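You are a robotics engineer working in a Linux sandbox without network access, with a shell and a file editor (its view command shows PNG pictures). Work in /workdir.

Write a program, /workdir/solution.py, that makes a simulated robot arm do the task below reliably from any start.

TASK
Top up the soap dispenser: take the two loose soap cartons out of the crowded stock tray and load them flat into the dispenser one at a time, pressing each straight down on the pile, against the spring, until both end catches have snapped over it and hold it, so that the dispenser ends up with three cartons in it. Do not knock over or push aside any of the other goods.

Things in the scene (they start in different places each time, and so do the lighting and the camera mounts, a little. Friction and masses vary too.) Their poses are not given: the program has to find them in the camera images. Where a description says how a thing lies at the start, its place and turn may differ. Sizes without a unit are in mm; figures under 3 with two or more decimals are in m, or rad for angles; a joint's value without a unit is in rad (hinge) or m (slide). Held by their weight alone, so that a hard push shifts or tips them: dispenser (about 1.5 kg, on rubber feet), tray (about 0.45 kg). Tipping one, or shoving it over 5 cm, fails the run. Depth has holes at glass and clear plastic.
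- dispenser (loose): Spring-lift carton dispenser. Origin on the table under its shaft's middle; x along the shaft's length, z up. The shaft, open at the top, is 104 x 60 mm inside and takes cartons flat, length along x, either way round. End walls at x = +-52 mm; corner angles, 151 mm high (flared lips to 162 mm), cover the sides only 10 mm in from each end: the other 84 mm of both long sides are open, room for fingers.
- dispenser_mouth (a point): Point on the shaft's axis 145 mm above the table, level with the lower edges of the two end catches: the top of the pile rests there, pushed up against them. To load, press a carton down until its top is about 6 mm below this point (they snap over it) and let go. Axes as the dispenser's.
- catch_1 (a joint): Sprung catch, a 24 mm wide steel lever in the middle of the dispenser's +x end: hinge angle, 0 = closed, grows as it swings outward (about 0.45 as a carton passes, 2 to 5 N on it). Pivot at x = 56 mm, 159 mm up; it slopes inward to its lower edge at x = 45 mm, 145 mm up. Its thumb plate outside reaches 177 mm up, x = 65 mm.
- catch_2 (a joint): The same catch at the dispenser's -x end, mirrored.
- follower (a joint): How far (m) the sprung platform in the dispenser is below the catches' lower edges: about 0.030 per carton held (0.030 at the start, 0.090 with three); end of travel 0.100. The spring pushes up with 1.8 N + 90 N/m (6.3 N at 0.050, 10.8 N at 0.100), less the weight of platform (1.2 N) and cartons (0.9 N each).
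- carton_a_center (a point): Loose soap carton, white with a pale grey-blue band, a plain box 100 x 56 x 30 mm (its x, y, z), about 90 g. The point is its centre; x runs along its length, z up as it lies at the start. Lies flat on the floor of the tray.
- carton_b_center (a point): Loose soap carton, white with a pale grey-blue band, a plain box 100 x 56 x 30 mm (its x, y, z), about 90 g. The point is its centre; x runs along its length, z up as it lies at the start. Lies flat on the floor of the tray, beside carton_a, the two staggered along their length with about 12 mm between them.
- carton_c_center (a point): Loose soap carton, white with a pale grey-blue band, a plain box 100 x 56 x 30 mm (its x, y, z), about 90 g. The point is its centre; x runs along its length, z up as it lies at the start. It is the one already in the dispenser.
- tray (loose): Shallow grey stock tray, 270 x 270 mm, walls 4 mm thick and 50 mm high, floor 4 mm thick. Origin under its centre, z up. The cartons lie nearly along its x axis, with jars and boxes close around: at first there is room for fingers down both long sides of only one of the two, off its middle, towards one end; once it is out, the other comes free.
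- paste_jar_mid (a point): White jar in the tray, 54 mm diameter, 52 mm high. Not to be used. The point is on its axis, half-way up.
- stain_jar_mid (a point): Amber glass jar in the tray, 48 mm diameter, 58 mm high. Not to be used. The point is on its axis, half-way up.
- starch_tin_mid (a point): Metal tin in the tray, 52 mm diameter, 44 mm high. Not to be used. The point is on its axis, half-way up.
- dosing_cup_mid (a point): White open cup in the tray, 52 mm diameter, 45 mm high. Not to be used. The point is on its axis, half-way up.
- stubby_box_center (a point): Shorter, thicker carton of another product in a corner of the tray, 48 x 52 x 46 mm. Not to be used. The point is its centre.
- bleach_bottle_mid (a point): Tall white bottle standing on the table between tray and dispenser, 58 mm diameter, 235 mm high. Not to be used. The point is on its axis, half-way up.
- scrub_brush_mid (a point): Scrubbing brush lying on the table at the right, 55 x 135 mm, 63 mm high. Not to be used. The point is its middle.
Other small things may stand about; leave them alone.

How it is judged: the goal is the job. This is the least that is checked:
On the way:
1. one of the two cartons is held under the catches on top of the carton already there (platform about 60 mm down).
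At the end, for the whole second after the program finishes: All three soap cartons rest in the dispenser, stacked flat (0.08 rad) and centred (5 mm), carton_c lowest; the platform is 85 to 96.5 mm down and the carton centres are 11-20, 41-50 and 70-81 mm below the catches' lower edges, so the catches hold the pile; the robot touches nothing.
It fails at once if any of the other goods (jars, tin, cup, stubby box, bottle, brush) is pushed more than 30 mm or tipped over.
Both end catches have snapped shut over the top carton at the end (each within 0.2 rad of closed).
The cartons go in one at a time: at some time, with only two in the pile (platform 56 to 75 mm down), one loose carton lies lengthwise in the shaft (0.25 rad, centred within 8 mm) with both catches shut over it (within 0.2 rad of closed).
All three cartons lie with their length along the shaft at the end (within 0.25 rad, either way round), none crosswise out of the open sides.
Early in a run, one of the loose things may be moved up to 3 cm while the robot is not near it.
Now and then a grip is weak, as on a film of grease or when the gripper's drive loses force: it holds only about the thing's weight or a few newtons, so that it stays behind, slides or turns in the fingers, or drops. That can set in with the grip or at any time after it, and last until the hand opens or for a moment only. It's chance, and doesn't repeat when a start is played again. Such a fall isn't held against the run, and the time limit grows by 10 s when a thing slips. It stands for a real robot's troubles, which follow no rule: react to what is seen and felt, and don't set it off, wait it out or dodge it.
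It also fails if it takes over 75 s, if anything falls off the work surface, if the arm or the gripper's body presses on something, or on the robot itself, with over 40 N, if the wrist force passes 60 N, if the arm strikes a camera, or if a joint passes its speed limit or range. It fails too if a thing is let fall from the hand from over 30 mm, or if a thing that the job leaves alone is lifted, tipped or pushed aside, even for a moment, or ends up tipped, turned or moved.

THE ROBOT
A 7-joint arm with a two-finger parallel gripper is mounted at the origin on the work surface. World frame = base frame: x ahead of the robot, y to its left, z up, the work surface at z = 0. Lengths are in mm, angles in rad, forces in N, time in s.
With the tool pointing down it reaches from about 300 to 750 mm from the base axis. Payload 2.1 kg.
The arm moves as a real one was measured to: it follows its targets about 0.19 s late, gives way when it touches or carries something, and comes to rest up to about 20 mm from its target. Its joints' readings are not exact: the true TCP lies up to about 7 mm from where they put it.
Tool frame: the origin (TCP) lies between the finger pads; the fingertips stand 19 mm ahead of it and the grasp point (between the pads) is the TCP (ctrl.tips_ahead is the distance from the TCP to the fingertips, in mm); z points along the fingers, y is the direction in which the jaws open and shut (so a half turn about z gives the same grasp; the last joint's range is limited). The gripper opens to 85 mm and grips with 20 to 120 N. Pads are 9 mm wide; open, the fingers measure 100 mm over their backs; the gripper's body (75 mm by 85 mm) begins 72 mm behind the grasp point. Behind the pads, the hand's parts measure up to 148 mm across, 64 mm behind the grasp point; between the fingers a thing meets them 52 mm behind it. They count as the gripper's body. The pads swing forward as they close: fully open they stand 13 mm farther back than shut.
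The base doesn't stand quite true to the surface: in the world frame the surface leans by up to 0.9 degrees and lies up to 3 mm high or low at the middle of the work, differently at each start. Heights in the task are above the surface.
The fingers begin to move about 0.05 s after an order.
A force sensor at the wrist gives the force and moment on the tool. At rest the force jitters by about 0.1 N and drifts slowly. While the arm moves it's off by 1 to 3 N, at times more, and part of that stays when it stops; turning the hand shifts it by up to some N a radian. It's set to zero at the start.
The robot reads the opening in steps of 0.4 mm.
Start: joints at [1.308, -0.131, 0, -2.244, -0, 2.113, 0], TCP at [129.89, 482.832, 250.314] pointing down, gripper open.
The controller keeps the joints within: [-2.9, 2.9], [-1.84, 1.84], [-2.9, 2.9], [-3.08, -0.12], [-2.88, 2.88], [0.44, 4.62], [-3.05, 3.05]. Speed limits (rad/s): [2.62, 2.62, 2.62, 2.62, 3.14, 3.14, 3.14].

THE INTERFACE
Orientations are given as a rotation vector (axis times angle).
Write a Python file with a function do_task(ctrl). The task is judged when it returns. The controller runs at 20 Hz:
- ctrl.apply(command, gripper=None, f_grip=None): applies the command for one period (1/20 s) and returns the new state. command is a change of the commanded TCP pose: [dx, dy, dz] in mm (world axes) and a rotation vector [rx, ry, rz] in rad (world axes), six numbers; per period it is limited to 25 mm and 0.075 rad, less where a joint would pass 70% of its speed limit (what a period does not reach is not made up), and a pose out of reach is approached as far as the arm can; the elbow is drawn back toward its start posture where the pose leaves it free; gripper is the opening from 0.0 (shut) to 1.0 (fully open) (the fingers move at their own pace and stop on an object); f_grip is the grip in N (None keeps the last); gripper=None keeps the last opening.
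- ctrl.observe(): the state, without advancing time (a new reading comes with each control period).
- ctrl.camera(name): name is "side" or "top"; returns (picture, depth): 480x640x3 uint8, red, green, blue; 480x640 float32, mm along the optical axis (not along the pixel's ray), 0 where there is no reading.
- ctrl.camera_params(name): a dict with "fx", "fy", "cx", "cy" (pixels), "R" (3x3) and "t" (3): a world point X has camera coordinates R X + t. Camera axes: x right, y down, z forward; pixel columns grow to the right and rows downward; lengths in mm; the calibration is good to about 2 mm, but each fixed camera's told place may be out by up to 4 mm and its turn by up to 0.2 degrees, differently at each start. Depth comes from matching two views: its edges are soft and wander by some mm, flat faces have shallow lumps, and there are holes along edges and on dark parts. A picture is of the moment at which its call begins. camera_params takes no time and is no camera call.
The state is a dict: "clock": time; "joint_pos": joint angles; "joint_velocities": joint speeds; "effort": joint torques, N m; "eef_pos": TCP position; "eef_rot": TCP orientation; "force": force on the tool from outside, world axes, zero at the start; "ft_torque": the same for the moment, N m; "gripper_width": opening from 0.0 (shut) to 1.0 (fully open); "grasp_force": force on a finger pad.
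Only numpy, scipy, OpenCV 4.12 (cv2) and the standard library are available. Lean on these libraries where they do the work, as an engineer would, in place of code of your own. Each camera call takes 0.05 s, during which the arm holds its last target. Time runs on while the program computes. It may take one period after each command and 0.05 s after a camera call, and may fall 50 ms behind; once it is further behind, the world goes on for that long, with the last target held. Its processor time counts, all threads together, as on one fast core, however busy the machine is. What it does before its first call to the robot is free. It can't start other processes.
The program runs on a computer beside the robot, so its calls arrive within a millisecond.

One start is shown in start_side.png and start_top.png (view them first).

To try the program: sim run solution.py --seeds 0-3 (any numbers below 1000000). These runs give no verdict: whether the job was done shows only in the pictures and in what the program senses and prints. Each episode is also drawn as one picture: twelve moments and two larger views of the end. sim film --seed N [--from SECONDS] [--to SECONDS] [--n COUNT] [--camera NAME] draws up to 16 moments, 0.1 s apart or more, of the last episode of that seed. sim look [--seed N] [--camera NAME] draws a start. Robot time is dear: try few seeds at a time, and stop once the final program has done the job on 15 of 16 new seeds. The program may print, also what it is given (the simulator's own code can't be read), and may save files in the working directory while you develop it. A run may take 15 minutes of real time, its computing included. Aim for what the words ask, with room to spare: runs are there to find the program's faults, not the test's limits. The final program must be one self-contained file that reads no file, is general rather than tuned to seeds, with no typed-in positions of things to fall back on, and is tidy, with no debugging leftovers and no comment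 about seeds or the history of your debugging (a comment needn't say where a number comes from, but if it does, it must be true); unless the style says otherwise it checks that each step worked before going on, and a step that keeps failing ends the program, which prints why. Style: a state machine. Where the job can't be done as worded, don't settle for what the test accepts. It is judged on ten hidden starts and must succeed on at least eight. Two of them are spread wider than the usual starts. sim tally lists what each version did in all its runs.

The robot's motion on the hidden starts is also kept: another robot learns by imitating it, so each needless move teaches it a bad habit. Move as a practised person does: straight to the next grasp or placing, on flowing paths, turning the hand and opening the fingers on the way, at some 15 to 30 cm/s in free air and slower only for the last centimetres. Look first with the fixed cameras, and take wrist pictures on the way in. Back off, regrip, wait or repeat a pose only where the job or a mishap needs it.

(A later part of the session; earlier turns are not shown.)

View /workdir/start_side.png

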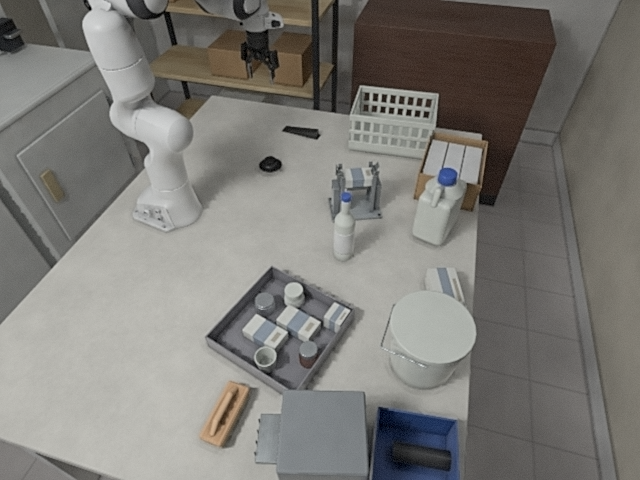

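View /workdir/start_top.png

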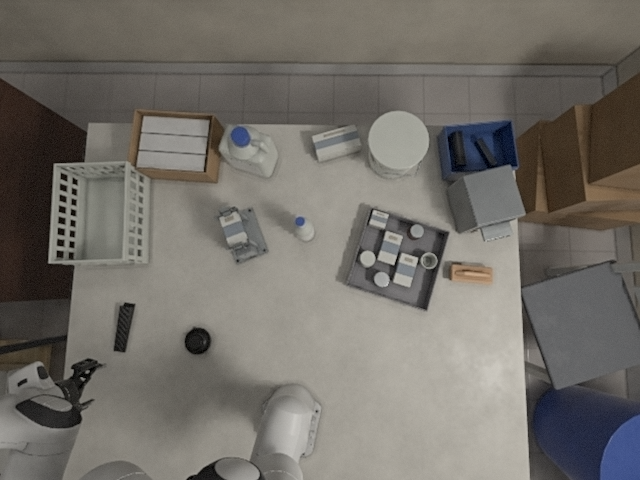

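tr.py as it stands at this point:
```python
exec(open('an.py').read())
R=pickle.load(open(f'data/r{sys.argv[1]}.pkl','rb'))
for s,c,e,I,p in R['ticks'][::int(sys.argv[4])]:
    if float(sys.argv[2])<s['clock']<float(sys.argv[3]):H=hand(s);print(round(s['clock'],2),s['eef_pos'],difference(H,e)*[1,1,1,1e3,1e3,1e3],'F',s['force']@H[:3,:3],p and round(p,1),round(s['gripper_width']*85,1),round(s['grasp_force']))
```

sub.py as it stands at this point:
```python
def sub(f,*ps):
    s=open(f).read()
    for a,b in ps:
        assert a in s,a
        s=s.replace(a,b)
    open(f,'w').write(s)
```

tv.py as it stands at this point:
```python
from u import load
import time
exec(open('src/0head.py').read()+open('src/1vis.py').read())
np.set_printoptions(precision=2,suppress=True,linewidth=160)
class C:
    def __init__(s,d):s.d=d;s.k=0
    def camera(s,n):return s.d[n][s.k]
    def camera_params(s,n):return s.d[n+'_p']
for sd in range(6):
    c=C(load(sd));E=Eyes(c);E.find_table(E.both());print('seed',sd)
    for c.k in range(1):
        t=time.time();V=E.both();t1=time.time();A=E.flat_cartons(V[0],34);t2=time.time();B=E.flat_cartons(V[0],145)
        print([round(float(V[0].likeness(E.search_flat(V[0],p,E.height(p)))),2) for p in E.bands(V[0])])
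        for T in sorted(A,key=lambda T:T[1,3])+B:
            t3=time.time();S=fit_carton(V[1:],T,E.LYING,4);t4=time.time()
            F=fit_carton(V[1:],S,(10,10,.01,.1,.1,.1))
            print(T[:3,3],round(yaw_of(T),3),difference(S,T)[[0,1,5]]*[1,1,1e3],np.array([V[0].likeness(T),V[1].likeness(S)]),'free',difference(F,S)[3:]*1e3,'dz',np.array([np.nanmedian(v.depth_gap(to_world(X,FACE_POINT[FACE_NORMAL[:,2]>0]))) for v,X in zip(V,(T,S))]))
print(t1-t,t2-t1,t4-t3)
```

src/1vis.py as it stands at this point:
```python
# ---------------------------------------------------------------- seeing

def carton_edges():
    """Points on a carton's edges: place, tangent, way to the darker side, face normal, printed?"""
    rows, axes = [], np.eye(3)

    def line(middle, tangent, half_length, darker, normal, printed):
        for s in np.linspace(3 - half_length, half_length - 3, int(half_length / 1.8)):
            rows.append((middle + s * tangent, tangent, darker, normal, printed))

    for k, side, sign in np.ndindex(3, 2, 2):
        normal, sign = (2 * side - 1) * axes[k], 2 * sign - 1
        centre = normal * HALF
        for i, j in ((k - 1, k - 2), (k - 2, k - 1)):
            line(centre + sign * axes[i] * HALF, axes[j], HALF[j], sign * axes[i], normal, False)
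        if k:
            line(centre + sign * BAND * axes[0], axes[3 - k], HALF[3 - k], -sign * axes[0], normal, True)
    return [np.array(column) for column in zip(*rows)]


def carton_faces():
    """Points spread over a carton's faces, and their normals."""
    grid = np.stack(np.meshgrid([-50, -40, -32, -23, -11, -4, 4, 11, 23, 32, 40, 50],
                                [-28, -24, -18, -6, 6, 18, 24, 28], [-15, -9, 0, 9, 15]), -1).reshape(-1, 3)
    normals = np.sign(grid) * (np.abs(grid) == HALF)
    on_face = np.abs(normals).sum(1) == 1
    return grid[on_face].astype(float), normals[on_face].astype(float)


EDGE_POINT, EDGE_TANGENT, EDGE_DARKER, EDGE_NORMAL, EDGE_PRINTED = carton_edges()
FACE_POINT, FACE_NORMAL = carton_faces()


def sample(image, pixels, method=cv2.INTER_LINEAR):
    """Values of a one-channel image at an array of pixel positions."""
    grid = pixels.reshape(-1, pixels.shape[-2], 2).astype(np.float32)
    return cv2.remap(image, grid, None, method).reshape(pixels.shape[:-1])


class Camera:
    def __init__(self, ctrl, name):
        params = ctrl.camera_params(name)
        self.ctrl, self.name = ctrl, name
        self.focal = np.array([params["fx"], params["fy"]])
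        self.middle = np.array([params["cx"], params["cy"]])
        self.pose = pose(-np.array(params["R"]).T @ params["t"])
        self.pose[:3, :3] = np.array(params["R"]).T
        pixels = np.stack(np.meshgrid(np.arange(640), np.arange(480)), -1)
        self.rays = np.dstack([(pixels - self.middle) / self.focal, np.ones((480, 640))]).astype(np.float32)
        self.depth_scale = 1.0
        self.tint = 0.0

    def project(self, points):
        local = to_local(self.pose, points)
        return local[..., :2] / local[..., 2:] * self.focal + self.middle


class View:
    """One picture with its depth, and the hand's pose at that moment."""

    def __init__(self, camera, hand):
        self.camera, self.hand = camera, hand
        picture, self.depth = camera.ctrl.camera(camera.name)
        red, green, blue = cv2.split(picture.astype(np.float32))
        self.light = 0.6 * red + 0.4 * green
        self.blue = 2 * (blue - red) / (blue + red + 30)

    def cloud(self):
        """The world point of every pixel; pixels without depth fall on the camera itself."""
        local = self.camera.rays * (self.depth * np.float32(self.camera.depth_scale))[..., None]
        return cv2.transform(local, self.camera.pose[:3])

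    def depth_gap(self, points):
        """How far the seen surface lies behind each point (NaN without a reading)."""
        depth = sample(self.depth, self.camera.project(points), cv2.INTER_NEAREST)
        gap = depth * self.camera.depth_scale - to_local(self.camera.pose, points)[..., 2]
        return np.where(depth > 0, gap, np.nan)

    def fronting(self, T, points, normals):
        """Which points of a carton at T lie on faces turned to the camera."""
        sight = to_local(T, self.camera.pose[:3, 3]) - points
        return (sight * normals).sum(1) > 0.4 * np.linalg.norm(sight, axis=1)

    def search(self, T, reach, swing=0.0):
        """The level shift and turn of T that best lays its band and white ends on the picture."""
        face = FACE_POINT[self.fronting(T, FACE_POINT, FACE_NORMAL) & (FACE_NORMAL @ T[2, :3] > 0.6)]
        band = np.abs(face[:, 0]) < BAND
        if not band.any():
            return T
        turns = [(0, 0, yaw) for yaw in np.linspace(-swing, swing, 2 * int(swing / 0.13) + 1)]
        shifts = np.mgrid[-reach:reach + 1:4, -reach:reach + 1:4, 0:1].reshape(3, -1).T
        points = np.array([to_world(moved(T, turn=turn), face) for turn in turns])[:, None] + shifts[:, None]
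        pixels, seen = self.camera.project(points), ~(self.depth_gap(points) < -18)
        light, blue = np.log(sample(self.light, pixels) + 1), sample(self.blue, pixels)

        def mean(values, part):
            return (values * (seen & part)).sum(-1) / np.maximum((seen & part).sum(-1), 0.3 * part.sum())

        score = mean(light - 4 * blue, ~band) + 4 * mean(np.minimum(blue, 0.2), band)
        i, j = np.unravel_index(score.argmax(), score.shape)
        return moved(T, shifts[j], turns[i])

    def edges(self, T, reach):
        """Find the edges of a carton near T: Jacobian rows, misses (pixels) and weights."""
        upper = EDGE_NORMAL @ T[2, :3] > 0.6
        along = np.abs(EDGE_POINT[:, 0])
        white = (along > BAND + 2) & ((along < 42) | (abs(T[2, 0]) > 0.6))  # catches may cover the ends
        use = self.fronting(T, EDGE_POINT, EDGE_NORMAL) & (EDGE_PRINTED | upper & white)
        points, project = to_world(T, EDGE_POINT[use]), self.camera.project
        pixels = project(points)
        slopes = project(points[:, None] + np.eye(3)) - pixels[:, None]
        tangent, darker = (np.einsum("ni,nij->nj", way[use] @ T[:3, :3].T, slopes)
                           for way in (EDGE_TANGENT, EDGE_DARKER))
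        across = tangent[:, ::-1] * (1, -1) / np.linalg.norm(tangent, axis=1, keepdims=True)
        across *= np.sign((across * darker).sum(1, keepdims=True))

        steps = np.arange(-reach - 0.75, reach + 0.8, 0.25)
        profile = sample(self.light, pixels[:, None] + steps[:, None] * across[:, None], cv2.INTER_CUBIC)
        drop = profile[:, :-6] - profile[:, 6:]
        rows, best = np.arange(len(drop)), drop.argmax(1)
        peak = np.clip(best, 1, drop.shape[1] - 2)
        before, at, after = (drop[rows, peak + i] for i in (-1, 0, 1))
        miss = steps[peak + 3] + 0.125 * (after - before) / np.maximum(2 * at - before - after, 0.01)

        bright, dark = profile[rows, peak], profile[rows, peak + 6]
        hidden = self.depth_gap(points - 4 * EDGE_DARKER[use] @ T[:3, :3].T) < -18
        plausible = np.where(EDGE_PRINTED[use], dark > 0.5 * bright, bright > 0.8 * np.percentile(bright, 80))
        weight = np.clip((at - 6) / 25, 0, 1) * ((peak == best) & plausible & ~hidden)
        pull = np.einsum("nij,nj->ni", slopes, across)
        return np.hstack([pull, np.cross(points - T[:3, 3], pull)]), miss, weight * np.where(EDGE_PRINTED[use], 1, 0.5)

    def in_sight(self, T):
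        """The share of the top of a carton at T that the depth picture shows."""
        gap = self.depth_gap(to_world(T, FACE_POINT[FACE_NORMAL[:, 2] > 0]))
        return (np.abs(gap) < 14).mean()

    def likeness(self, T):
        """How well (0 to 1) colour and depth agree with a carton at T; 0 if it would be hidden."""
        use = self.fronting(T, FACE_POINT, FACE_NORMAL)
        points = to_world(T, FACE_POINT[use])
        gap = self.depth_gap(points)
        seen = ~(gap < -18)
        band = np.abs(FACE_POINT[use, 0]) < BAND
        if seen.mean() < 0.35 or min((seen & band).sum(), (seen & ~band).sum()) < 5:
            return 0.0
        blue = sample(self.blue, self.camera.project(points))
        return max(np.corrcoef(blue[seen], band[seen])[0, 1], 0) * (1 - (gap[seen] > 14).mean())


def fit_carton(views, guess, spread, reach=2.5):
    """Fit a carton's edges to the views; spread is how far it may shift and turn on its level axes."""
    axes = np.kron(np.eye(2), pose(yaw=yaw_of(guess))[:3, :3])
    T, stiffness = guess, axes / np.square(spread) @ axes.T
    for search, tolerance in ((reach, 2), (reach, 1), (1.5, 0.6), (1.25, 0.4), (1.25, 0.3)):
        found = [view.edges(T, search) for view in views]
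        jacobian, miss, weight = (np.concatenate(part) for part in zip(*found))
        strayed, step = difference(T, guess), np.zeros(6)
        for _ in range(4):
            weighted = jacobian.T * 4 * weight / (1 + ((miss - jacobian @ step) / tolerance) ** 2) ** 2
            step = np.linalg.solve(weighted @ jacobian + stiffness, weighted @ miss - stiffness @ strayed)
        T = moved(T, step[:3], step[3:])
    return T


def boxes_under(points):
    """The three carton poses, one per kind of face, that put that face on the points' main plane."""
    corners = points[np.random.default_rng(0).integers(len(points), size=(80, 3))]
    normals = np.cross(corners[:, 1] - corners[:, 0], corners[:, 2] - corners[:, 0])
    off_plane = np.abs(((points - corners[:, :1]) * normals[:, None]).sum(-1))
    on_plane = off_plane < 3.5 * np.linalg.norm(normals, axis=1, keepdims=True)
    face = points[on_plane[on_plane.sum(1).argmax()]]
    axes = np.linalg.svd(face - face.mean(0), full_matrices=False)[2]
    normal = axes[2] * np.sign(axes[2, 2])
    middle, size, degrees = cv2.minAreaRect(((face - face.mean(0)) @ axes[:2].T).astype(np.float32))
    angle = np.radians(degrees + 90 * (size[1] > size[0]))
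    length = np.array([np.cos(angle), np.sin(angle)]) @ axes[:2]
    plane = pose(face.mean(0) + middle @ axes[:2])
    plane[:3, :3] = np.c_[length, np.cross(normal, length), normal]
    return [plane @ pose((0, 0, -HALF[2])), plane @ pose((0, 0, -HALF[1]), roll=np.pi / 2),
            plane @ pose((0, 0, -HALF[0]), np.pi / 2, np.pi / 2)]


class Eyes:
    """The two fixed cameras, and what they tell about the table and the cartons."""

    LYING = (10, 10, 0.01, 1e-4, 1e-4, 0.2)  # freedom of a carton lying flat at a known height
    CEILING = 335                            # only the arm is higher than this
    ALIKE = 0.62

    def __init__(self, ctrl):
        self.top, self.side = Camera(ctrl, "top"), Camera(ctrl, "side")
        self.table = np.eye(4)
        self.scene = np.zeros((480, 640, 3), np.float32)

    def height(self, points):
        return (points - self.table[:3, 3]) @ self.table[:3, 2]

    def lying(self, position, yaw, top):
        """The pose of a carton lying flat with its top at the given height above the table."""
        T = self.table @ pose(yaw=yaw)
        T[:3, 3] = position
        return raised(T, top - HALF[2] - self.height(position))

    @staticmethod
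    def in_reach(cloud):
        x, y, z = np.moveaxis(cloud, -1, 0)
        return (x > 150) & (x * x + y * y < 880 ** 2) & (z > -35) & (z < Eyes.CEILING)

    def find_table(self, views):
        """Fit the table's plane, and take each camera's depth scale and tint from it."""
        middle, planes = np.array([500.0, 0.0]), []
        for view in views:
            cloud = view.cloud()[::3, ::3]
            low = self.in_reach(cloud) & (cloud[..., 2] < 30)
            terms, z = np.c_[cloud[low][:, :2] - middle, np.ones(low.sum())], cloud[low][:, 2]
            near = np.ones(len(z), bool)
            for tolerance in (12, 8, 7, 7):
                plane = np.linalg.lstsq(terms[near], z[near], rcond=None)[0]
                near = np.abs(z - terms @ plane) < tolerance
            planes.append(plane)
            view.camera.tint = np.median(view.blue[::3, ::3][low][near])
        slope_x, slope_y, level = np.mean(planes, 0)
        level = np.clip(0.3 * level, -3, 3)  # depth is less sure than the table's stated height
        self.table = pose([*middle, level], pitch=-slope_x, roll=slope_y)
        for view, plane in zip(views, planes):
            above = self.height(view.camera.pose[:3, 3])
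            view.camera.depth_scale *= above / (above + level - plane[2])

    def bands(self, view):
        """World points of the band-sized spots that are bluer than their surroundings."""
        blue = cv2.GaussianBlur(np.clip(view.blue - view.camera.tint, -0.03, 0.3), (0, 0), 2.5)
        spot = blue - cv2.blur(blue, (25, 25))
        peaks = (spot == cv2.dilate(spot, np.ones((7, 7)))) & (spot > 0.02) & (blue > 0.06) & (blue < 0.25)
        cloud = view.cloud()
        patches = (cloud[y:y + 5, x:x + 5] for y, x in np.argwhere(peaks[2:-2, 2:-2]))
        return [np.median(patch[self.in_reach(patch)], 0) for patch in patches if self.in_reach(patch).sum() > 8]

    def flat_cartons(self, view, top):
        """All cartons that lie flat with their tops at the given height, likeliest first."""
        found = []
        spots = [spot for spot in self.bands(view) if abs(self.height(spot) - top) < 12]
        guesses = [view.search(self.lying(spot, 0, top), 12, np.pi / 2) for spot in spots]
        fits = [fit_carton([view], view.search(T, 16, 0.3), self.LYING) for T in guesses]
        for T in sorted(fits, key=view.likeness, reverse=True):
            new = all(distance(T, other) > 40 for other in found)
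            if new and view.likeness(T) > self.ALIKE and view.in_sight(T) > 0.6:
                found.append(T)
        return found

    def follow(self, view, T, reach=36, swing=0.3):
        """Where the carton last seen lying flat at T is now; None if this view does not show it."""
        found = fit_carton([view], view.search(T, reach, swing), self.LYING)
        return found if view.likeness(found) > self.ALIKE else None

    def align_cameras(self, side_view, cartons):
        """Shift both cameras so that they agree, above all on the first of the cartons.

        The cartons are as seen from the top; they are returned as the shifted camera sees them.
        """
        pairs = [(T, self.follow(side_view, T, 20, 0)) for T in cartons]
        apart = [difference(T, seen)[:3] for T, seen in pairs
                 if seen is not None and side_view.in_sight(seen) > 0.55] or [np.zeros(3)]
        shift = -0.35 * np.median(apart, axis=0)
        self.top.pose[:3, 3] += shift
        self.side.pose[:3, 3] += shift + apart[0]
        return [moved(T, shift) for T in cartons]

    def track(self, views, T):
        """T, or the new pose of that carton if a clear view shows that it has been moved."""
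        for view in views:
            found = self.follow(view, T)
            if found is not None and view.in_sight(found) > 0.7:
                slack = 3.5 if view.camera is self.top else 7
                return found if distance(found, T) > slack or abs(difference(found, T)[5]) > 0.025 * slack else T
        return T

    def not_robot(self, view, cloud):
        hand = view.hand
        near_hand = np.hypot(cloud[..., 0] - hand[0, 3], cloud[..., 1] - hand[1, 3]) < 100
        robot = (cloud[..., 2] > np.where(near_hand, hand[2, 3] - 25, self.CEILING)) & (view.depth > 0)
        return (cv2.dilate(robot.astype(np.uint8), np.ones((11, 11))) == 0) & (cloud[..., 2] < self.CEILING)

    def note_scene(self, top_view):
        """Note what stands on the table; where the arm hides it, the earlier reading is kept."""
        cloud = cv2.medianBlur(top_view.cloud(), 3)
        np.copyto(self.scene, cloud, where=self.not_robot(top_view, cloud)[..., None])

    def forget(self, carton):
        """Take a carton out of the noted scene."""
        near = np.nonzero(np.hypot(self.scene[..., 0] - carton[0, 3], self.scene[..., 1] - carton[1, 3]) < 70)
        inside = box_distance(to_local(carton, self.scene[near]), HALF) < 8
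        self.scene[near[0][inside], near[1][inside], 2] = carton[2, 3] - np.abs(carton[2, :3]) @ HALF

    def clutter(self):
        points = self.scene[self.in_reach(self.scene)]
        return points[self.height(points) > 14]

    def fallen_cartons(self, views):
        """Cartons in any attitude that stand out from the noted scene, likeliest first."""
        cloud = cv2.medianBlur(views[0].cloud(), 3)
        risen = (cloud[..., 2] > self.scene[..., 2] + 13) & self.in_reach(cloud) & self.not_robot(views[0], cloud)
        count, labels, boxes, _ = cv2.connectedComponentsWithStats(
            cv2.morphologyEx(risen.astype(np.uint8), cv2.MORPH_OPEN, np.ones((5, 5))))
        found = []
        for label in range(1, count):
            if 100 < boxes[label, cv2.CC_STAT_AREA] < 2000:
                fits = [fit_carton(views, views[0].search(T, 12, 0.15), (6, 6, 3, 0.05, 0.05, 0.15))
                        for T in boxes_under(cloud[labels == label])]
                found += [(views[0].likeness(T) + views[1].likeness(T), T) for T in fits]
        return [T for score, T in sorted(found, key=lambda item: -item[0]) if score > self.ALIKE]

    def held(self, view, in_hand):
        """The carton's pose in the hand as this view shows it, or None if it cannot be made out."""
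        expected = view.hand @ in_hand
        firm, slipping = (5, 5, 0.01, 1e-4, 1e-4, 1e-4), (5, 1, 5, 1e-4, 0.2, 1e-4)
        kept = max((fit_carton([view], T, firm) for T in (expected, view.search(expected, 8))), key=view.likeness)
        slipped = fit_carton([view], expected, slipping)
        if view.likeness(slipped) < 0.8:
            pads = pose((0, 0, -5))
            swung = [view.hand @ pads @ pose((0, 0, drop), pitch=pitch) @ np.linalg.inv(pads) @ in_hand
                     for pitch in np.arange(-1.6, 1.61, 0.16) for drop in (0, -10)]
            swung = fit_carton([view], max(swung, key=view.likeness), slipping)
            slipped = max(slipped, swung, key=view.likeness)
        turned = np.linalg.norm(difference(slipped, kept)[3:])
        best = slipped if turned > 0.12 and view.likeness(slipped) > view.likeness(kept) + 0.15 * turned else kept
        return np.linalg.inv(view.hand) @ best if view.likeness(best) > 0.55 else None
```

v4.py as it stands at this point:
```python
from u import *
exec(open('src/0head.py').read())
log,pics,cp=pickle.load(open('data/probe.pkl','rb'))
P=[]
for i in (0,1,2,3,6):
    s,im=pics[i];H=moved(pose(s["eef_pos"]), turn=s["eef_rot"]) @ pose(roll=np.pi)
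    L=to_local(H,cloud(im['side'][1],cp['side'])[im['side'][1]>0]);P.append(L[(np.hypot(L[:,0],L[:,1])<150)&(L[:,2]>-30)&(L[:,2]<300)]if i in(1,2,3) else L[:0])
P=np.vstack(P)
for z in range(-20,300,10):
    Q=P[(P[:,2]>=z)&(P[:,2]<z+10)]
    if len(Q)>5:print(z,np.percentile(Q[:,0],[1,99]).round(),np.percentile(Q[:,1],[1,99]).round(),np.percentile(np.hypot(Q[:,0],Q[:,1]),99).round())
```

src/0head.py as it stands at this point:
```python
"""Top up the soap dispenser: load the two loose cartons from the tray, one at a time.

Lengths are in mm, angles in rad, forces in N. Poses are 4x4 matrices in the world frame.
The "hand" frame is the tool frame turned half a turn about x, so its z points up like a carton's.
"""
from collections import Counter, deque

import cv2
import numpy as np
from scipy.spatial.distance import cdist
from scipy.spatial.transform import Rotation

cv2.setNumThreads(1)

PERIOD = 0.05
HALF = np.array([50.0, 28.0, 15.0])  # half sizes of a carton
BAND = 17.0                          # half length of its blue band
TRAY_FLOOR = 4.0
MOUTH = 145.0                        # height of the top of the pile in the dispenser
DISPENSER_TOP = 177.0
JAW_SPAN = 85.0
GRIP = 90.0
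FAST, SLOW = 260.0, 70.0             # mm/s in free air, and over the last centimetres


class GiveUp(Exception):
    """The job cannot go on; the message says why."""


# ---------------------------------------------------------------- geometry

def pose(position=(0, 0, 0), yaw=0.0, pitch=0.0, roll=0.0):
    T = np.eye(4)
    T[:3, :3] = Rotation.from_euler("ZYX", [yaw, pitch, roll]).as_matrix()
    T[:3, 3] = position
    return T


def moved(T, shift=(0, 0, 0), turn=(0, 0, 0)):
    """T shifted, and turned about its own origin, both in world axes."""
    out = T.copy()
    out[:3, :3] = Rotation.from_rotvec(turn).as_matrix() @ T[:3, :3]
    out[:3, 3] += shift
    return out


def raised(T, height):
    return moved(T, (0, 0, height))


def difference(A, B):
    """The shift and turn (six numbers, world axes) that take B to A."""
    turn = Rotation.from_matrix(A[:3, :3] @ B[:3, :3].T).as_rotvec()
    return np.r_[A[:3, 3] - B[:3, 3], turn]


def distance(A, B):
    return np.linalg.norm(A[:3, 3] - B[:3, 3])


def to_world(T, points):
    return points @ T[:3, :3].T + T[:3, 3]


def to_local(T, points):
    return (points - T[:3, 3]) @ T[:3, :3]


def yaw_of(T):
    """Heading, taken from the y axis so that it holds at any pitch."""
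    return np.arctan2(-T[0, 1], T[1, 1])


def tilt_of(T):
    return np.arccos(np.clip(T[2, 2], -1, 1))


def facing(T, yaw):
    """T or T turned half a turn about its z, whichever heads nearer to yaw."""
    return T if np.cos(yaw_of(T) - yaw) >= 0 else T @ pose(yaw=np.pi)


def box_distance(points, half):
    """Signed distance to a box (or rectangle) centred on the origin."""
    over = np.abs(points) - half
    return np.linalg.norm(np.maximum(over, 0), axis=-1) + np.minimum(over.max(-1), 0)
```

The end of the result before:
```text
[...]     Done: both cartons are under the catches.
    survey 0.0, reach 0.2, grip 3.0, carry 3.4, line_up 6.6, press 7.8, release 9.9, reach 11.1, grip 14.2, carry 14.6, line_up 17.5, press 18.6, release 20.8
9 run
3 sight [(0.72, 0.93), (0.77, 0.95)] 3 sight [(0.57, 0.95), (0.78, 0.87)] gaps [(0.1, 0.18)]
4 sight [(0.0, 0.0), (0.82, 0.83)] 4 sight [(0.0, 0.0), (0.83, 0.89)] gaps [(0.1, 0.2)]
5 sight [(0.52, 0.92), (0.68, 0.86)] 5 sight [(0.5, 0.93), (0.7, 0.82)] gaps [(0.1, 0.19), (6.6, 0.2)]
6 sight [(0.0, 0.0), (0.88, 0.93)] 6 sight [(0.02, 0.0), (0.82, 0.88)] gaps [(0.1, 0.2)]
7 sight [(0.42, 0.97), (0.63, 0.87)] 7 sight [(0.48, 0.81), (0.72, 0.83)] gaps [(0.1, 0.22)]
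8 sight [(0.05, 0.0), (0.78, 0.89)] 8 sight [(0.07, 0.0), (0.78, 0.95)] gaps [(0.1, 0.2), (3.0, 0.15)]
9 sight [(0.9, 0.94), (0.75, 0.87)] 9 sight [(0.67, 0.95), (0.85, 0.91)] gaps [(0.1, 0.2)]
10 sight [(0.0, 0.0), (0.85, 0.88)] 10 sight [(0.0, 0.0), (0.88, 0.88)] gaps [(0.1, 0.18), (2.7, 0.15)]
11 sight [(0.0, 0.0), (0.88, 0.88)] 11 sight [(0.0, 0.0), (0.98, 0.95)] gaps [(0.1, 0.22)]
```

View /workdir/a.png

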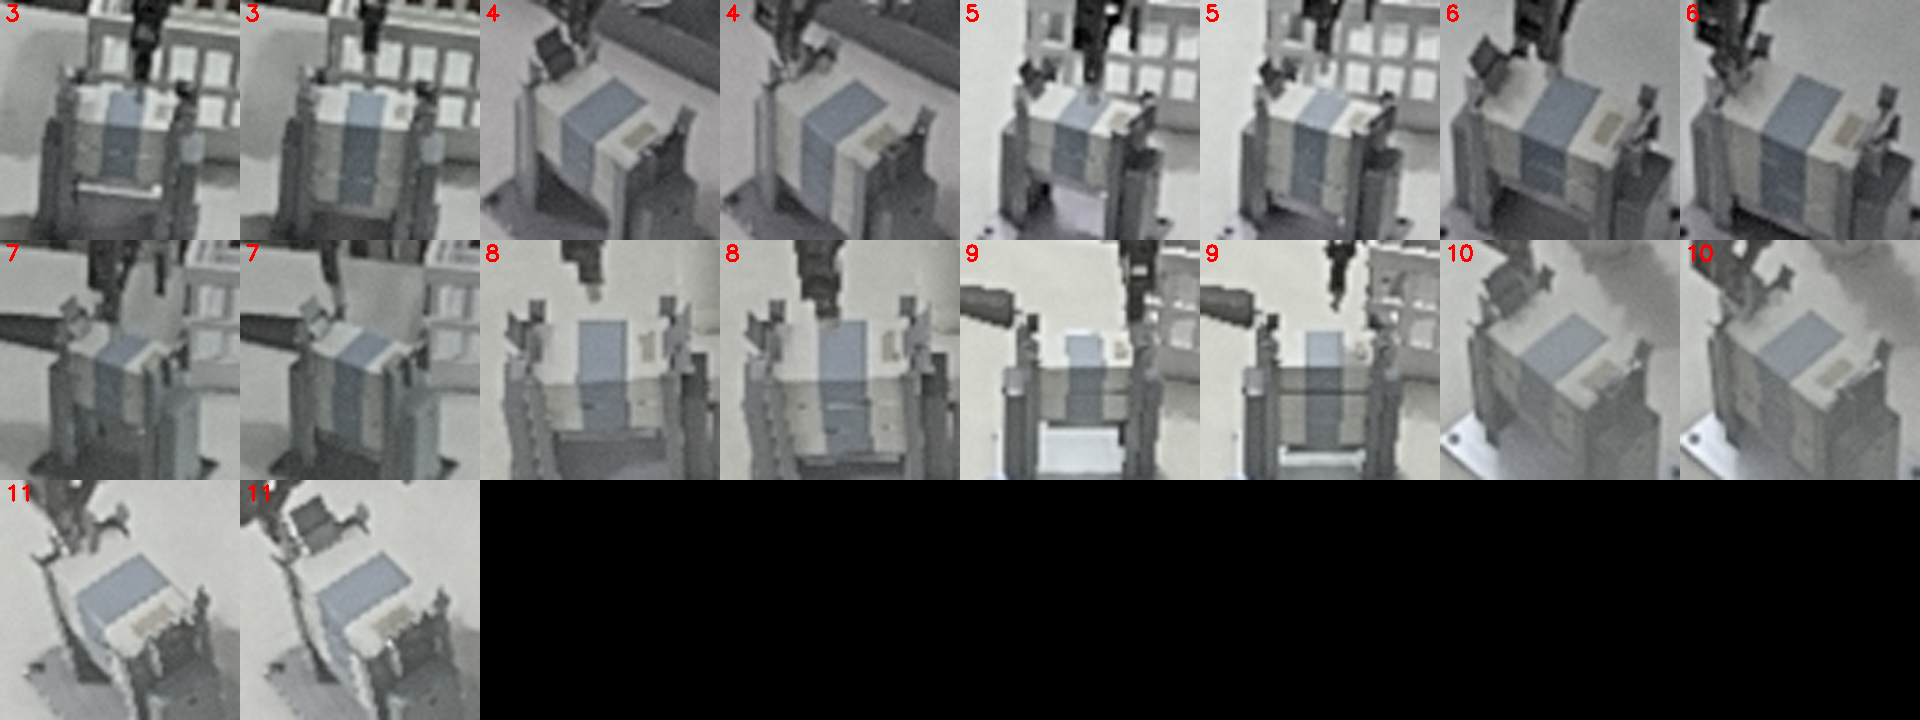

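```bash
cd /workdir; python3 tr.py 5 5.0 6.3 2; cat > a4.py <<'E'
exec(open('an.py').read())
o=[]
for sd,idx in((8,range(0,10)),(5,range(4,14)),(10,range(0,5))):
    R,E,view=rec(sd);M=[m for m in R['marks'] if m[0] in('reach','grip')]
    for m in M:print(sd,m[0],m[3],[(T[:3,3],round(yaw_of(T),2)) for T in m[1]['loose']])
    for i in idx:
        v=view(i);m=[m for m in M if m[3]>i][0];o.append(crop(v.im,v.camera,M[0][1]['loose'][0][:3,3],50,340,m[1]['loose'][0]))
sheet(o)
E
python3 a4.py
```

View /workdir/a.png

```text
5.04 [620.  -83.2  25.7] [ 1.   0.4 -3.2  7.1 -1.8 -4.9] F [ 1.2  0.2 -0.7] None 71.6 0
5.14 [620.6 -83.4  25.2] [ 1.6  0.3 -2.8  8.5 -4.2 -5.9] F [ 1.2 -0.8  1. ] None 56.6 0
5.24 [621.6 -83.9  27.7] [ 2.6 -0.3  0.1  5.9 -7.1 -1.8] F [ 0.5 -0.6  0.3] None 52.2 94
5.34 [620.6 -84.5  27. ] [ 1.7 -0.8 -0.5 -1.  -3.8  7.5] F [ 0.  -0.   1.6] None 52.2 93
5.44 [620.3 -84.5  26.8] [ 1.4 -0.8 -1.4 -5.6 -2.   7.8] F [ 0.4 -0.4 -1.6] None 54.7 18
5.54 [620.3 -84.1  26.8] [ 1.3 -0.5 -4.8 -7.8 -1.   3.7] F [ 0.9 -0.8 -1.4] None 55.1 13
5.64 [619.8 -84.1  29.6] [  0.8  -0.5 -10.2  -9.    1.8   3.1] F [ 0.1 -0.3 -2.1] None 55.1 13
5.74 [619.3 -84.3  38.9] [  0.4  -0.9 -14.   -8.7   4.6   2.9] F [ 0.7  0.4 -2.4] None 55.1 11
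5.84 [619.6 -83.9  55.8] [  0.9  -2.  -13.4  -6.9   4.7   3.3] F [ 0.3 -0.8  0. ] None 55.1 7
5.94 [620.2 -80.9  77.1] [ 2.2 -4.3 -8.4 -3.8  2.3  5.5] F [-0.6 -0.7 -0.3] None 37.1 0
6.09 [620.5 -66.4 107.2] [ 4.9 -8.8 -0.   3.9 -0.3 11.5] F [ 0.6 -1.2  0.9] None 19.1 0
6.19 [620.1 -49.8 120.9] [  6.8 -10.1   1.7   5.   -1.6  10.8] F [ 0.3 -2.7  0.5] None 33.8 0
6.29 [617.8 -27.1 129.4] [ 6.8 -4.7  0.7  3.1 -0.3  8.5] F [-0.5  0.2 -0.3] None 48.8 0
8 reach 2 [(array([511.9, 185.8,  19.4]), np.float64(-0.33)), (array([441.1, 138.4,  19.8]), np.float64(-0.33))]
8 reach 6 [(array([511.9, 185.8,  19.4]), np.float64(-0.33)), (array([438.7, 133.5,  19.8]), np.float64(-0.33))]
8 reach 8 [(array([440.9, 138.5,  19.8]), np.float64(-0.33)), (array([511.9, 185.8,  19.4]), np.float64(-0.33))]
8 grip 10 [(array([440.9, 138.5,  19.8]), np.float64(-0.33)), (array([511.9, 185.8,  19.4]), np.float64(-0.33))]
8 reach 19 [(array([511.9, 185.8,  19.4]), np.float64(-0.33))]
8 grip 23 [(array([511.9, 185.8,  19.4]), np.float64(-0.33))]
5 reach 2 [(array([601.4, -87.4,  19.3]), np.float64(0.22)), (array([ 564.1, -161.5,   18.2]), np.float64(0.2))]
5 grip 6 [(array([601.4, -87.4,  19.3]), np.float64(0.22)), (array([ 564.1, -161.5,   18.2]), np.float64(0.2))]
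5 reach 9 [(array([601. , -79.4,  17.3]), np.float64(0.23)), (array([ 564.1, -161.5,   18.2]), np.float64(0.2))]
5 grip 11 [(array([601. , -79.4,  17.3]), np.float64(0.23)), (array([ 564.1, -161.5,   18.2]), np.float64(0.2))]
5 reach 20 [(array([ 564.1, -161.5,   18.2]), np.float64(0.2))]
5 grip 24 [(array([ 564.1, -161.5,   18.2]), np.float64(0.2))]
10 reach 2 [(array([519.2, 126.6,  20.6]), np.float64(0.04)), (array([571.7, 194.8,  20.7]), np.float64(-0.01))]
10 grip 6 [(array([519.2, 126.6,  20.6]), np.float64(0.04)), (array([571.7, 194.8,  20.7]), np.float64(-0.01))]
10 reach 15 [(array([571.7, 194.8,  20.7]), np.float64(-0.01))]
10 grip 19 [(array([571.7, 194.8,  20.7]), np.float64(-0.01))]
```

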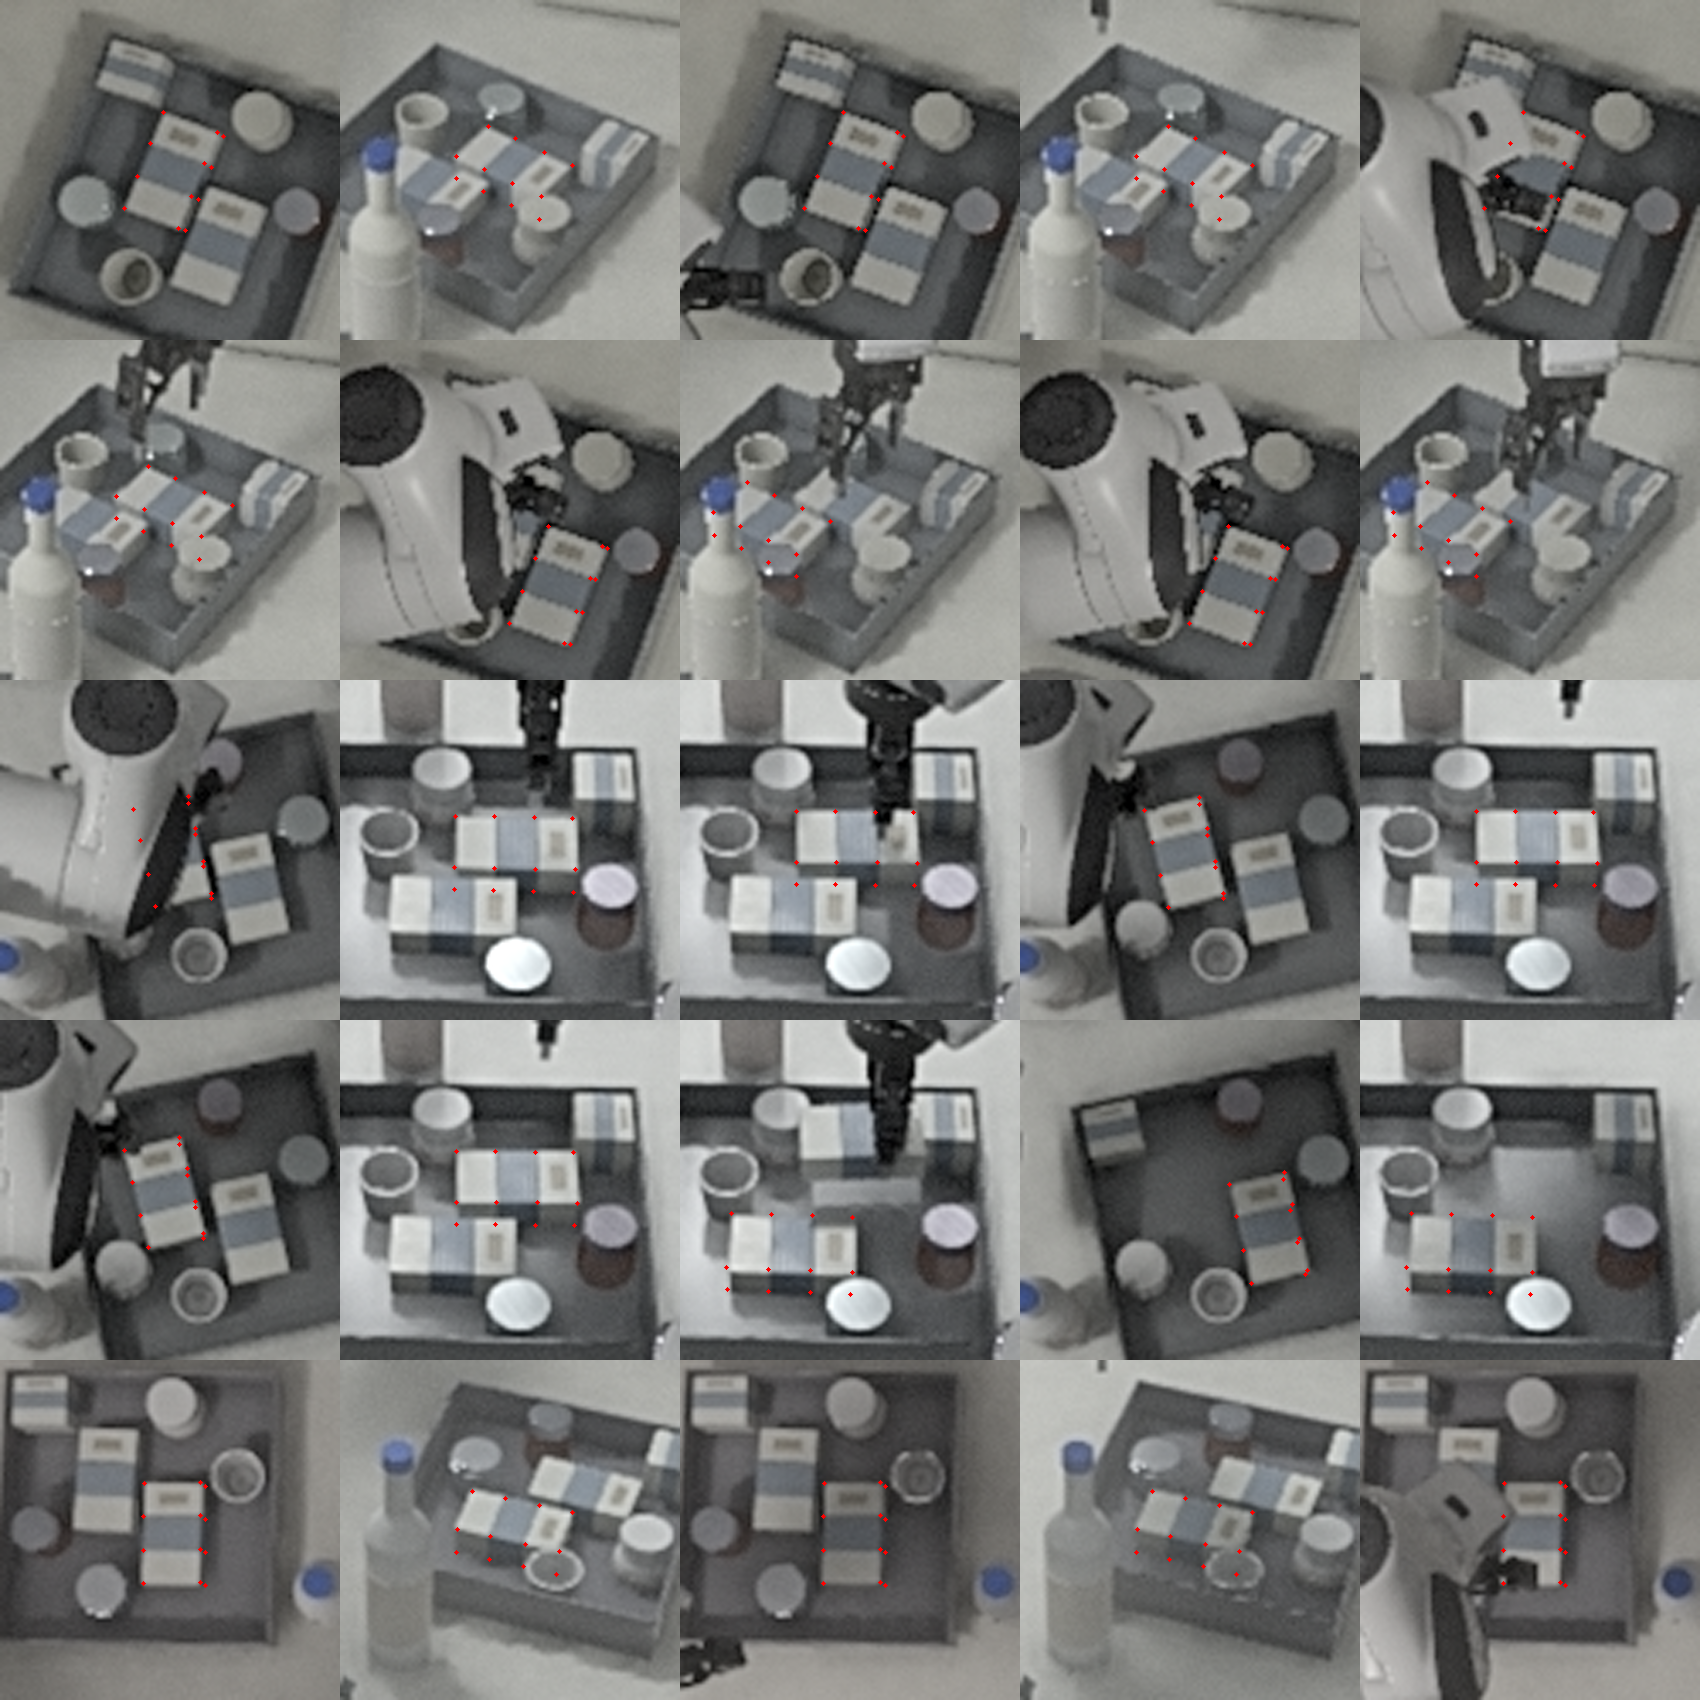

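```bash
cd /workdir; cat > ev.py <<'E'
exec(open('an.py').read())
allr=[];o=[];fp=0;tr=[]
for sd in range(int(sys.argv[1]),int(sys.argv[2])+1):
    R,E,view=rec(sd);G=[]
    for name,d,k,p in R['marks']:
        if name=='carry':ih=d['in_hand'];G=[]
        if name=='held':
            v=view(p-1);r=E.held(v,ih);G.append((v,r))
        if name=='press':
            ys=[(v.camera.name[0],r[0,3]-ih[0,3],r[1,3],tilt_of(r)) for v,r in G[2:] if r is not None];fp+=sum(tilt_of(r)>.05 for v,r in G if r is not None)
            if len(sys.argv)>3:print(sd,' '.join('%s(%.1f %.1f)'%y[:3]+'!'*int(y[3]>.05) for y in ys))
            a=np.array([y[1:3] for y in ys]);allr+=list(a-np.median(a,0))
            for v,r in G[2:]:
                if r is not None and abs(r[1,3]-np.median(a[:,1]))>3:o.append(crop(v.im,v.camera,v.hand[:3,3],30,320,v.hand@r))
        if name=='reach' and p==2:
            for i in range(6):
                v=view(i)
                for T in d['loose']+[d['pile']]:
                    f=E.follow(v,T)
                    if f is not None and v.in_sight(f)>.7:tr.append((i%2,distance(f,T),abs(difference(f,T)[5])*100))
a=np.array(allr);tr=np.array(tr);print('n',len(a),'rms',a.std(0),'>3:',(abs(a)>3).sum(0),'false pitch',fp,'track',[np.sort(tr[tr[:,0]==c,j])[-4:] for c in(0,1) for j in (1,2)])
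if o:sheet(o[:18],6)
E
python3 ev.py 0 11
python3 - <<'E'
from sub import sub
sub('src/1vis.py',('''    return [np.array(column)''','''    for end, axis, sign in np.ndindex(2, 2, 2):  # the label may be at either end
        centre, sign = LABEL * (2 * end - 1, 1, 1), 2 * sign - 1
        line(centre + sign * axes[axis] * LABEL_HALF, axes[1 - axis], LABEL_HALF[1 - axis],
             -sign * axes[axis], axes[2], True)
    return [np.array(column)'''),
('''        pull = np.einsum("nij,nj->ni", slopes, across)
        return np.hstack([pull, np.cross(points - T[:3, 3], pull)]), miss, weight * np.where(EDGE_PRINTED[use], 1, 0.5)
''','''        # Beside a face seen almost edge-on, that face's far edge is easily mistaken for the one sought.
        sliver = np.abs(self.aspect(T, EDGE_POINT[use], EDGE_DARKER[use]) - 0.25) < 0.17
        weight *= np.where(EDGE_PRINTED[use], 1, np.where(sliver, 0.15, 0.6))
        pull = np.einsum("nij,nj->ni", slopes, across)
        return np.hstack([pull, np.cross(points - T[:3, 3], pull)]), miss, weight

    def support(self, T):
        """How much of the edges of a carton at T the picture bears out."""
        _, miss, weight = self.edges(T, 1.25)
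        return weight @ np.exp(-(miss / 0.7) ** 2)
'''),
('''    def fronting(self, T, points, normals):
        """Which points of a carton at T lie on faces turned to the camera."""
        sight = to_local(T, self.camera.pose[:3, 3]) - points
        return (sight * normals).sum(1) > 0.4 * np.linalg.norm(sight, axis=1)
''','''    def aspect(self, T, points, normals):
        """Cosine between the line of sight and each normal of a carton at T."""
        sight = to_local(T, self.camera.pose[:3, 3]) - points
        return (sight * normals).sum(1) / np.linalg.norm(sight, axis=1)

    def fronting(self, T, points, normals):
        return self.aspect(T, points, normals) > 0.4
'''),
("        found = fit_carton([view], view.search(T, reach, swing), self.LYING)\n","        found = best_fit(view, view.search(T, reach, swing), self.LYING)\n"),
("fit_carton([view], view.search(T, 16, 0.3), self.LYING)","best_fit(view, view.search(T, 16, 0.3), self.LYING)"),
("def boxes_under",'''def best_fit(view, guess, spread):
    """The best supported of the fits started at the guess and to either side of it."""
    return max((fit_carton([view], guess @ pose((0, y, 0)), spread) for y in (0, -6, 6)), key=view.support)


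def boxes_under'''),
("max((fit_carton([view], T, firm) for T in (expected, view.search(expected, 8))), key=view.likeness)","best_fit(view, expected, firm)"),
("slipped = max(slipped, swung, key=view.likeness)","slipped = max(slipped, swung, key=view.support)"),
("turned > 0.12 and view.likeness(slipped) > view.likeness(kept) + 0.15 * turned","turned > 0.15 and view.support(slipped) > 1.25 * view.support(kept)"))
sub('src/0head.py',("TRAY_FLOOR =","LABEL, LABEL_HALF = np.array([32.5, 0.0, 15.0]), np.array([6.5, 14.0, 0.0])\nTRAY_FLOOR ="))
E
python3 ev.py 0 11 v
```

View /workdir/a.png

```text
n 79 rms [0.9 1.4] >3: [1 5] false pitch 1 track [array([1.7, 1.8, 3. , 5.5]), array([2.7, 2.8, 3.4, 3.9]), array([5.6, 6.6, 6.9, 7.2]), array([4. , 4.6, 4.8, 4.9])]
0 s(0.5 5.6) s(0.5 5.6) s(0.4 5.3)
0 s(-0.9 5.6) s(-0.7 6.0) s(-0.7 5.9)
1 t(3.2 4.2) s(4.3 5.4) s(4.1 5.1) s(3.9 6.6)
1 s(3.4 9.7) s(3.0 9.3) s(3.2 9.6)
2 s(3.5 8.8) s(4.7 9.4) s(4.7 7.0)
2 s(4.6 8.2) s(5.1 8.2) s(4.7 8.6)
3 t(-2.7 -9.4) s(-1.9 0.7) s(-2.2 0.3) s(-2.2 1.1)
3 t(-1.9 0.1) s(-1.0 0.7) s(-1.3 0.9) s(-1.3 0.3)
4 s(3.4 4.3) s(3.8 4.4) s(4.1 4.5)
4 s(3.8 3.9) s(3.9 2.9) s(4.0 3.6)
5 t(-2.2 -6.3) s(-4.1 7.1) s(-4.1 8.1) s(-4.4 7.9)
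5 t(-2.5 -6.1) s(-3.2 4.7) s(-3.1 4.8) s(-3.5 5.0)
6 s(1.2 4.9) s(9.4 5.3) s(4.4 4.9)
6 s(8.1 7.7) s(8.0 7.3) s(8.1 7.5)
7 t(-5.2 -0.1) s(-5.4 -1.2) s(-5.5 -0.7) s(-5.5 -1.2)
7 s(-4.8 -1.9) s(-4.7 -2.4) s(-4.8 -1.9)
8 t(5.4 3.1) s(4.9 5.4) s(5.7 3.5) s(5.5 3.1)
8 s(6.5 1.2) s(6.9 1.4) s(5.0 2.5)
9 t(-1.9 1.1) s(-2.3 5.0) s(-1.0 3.6) s(-2.5 5.7)
9 t(-4.3 -7.1) s(-2.3 -2.0) s(-2.4 -3.6) s(-2.8 -4.1)
10 s(3.9 5.8) s(4.0 5.6) s(3.9 5.6)
10 s(3.3 6.8) s(3.4 6.4) s(3.4 6.5)
11 s(6.3 6.8) s(6.4 6.4) s(6.9 5.1)
11 s(6.3 6.4) s(6.7 6.3) s(7.0 5.4)
n 81 rms [0.8 2.3] >3: [2 5] false pitch 0 track [array([1.6, 2.7, 2.7, 2.9]), array([2.7, 3.4, 4.2, 4.8]), array([5. , 5.8, 6.2, 6.3]), array([3.3, 3.4, 3.5, 3.7])]
```

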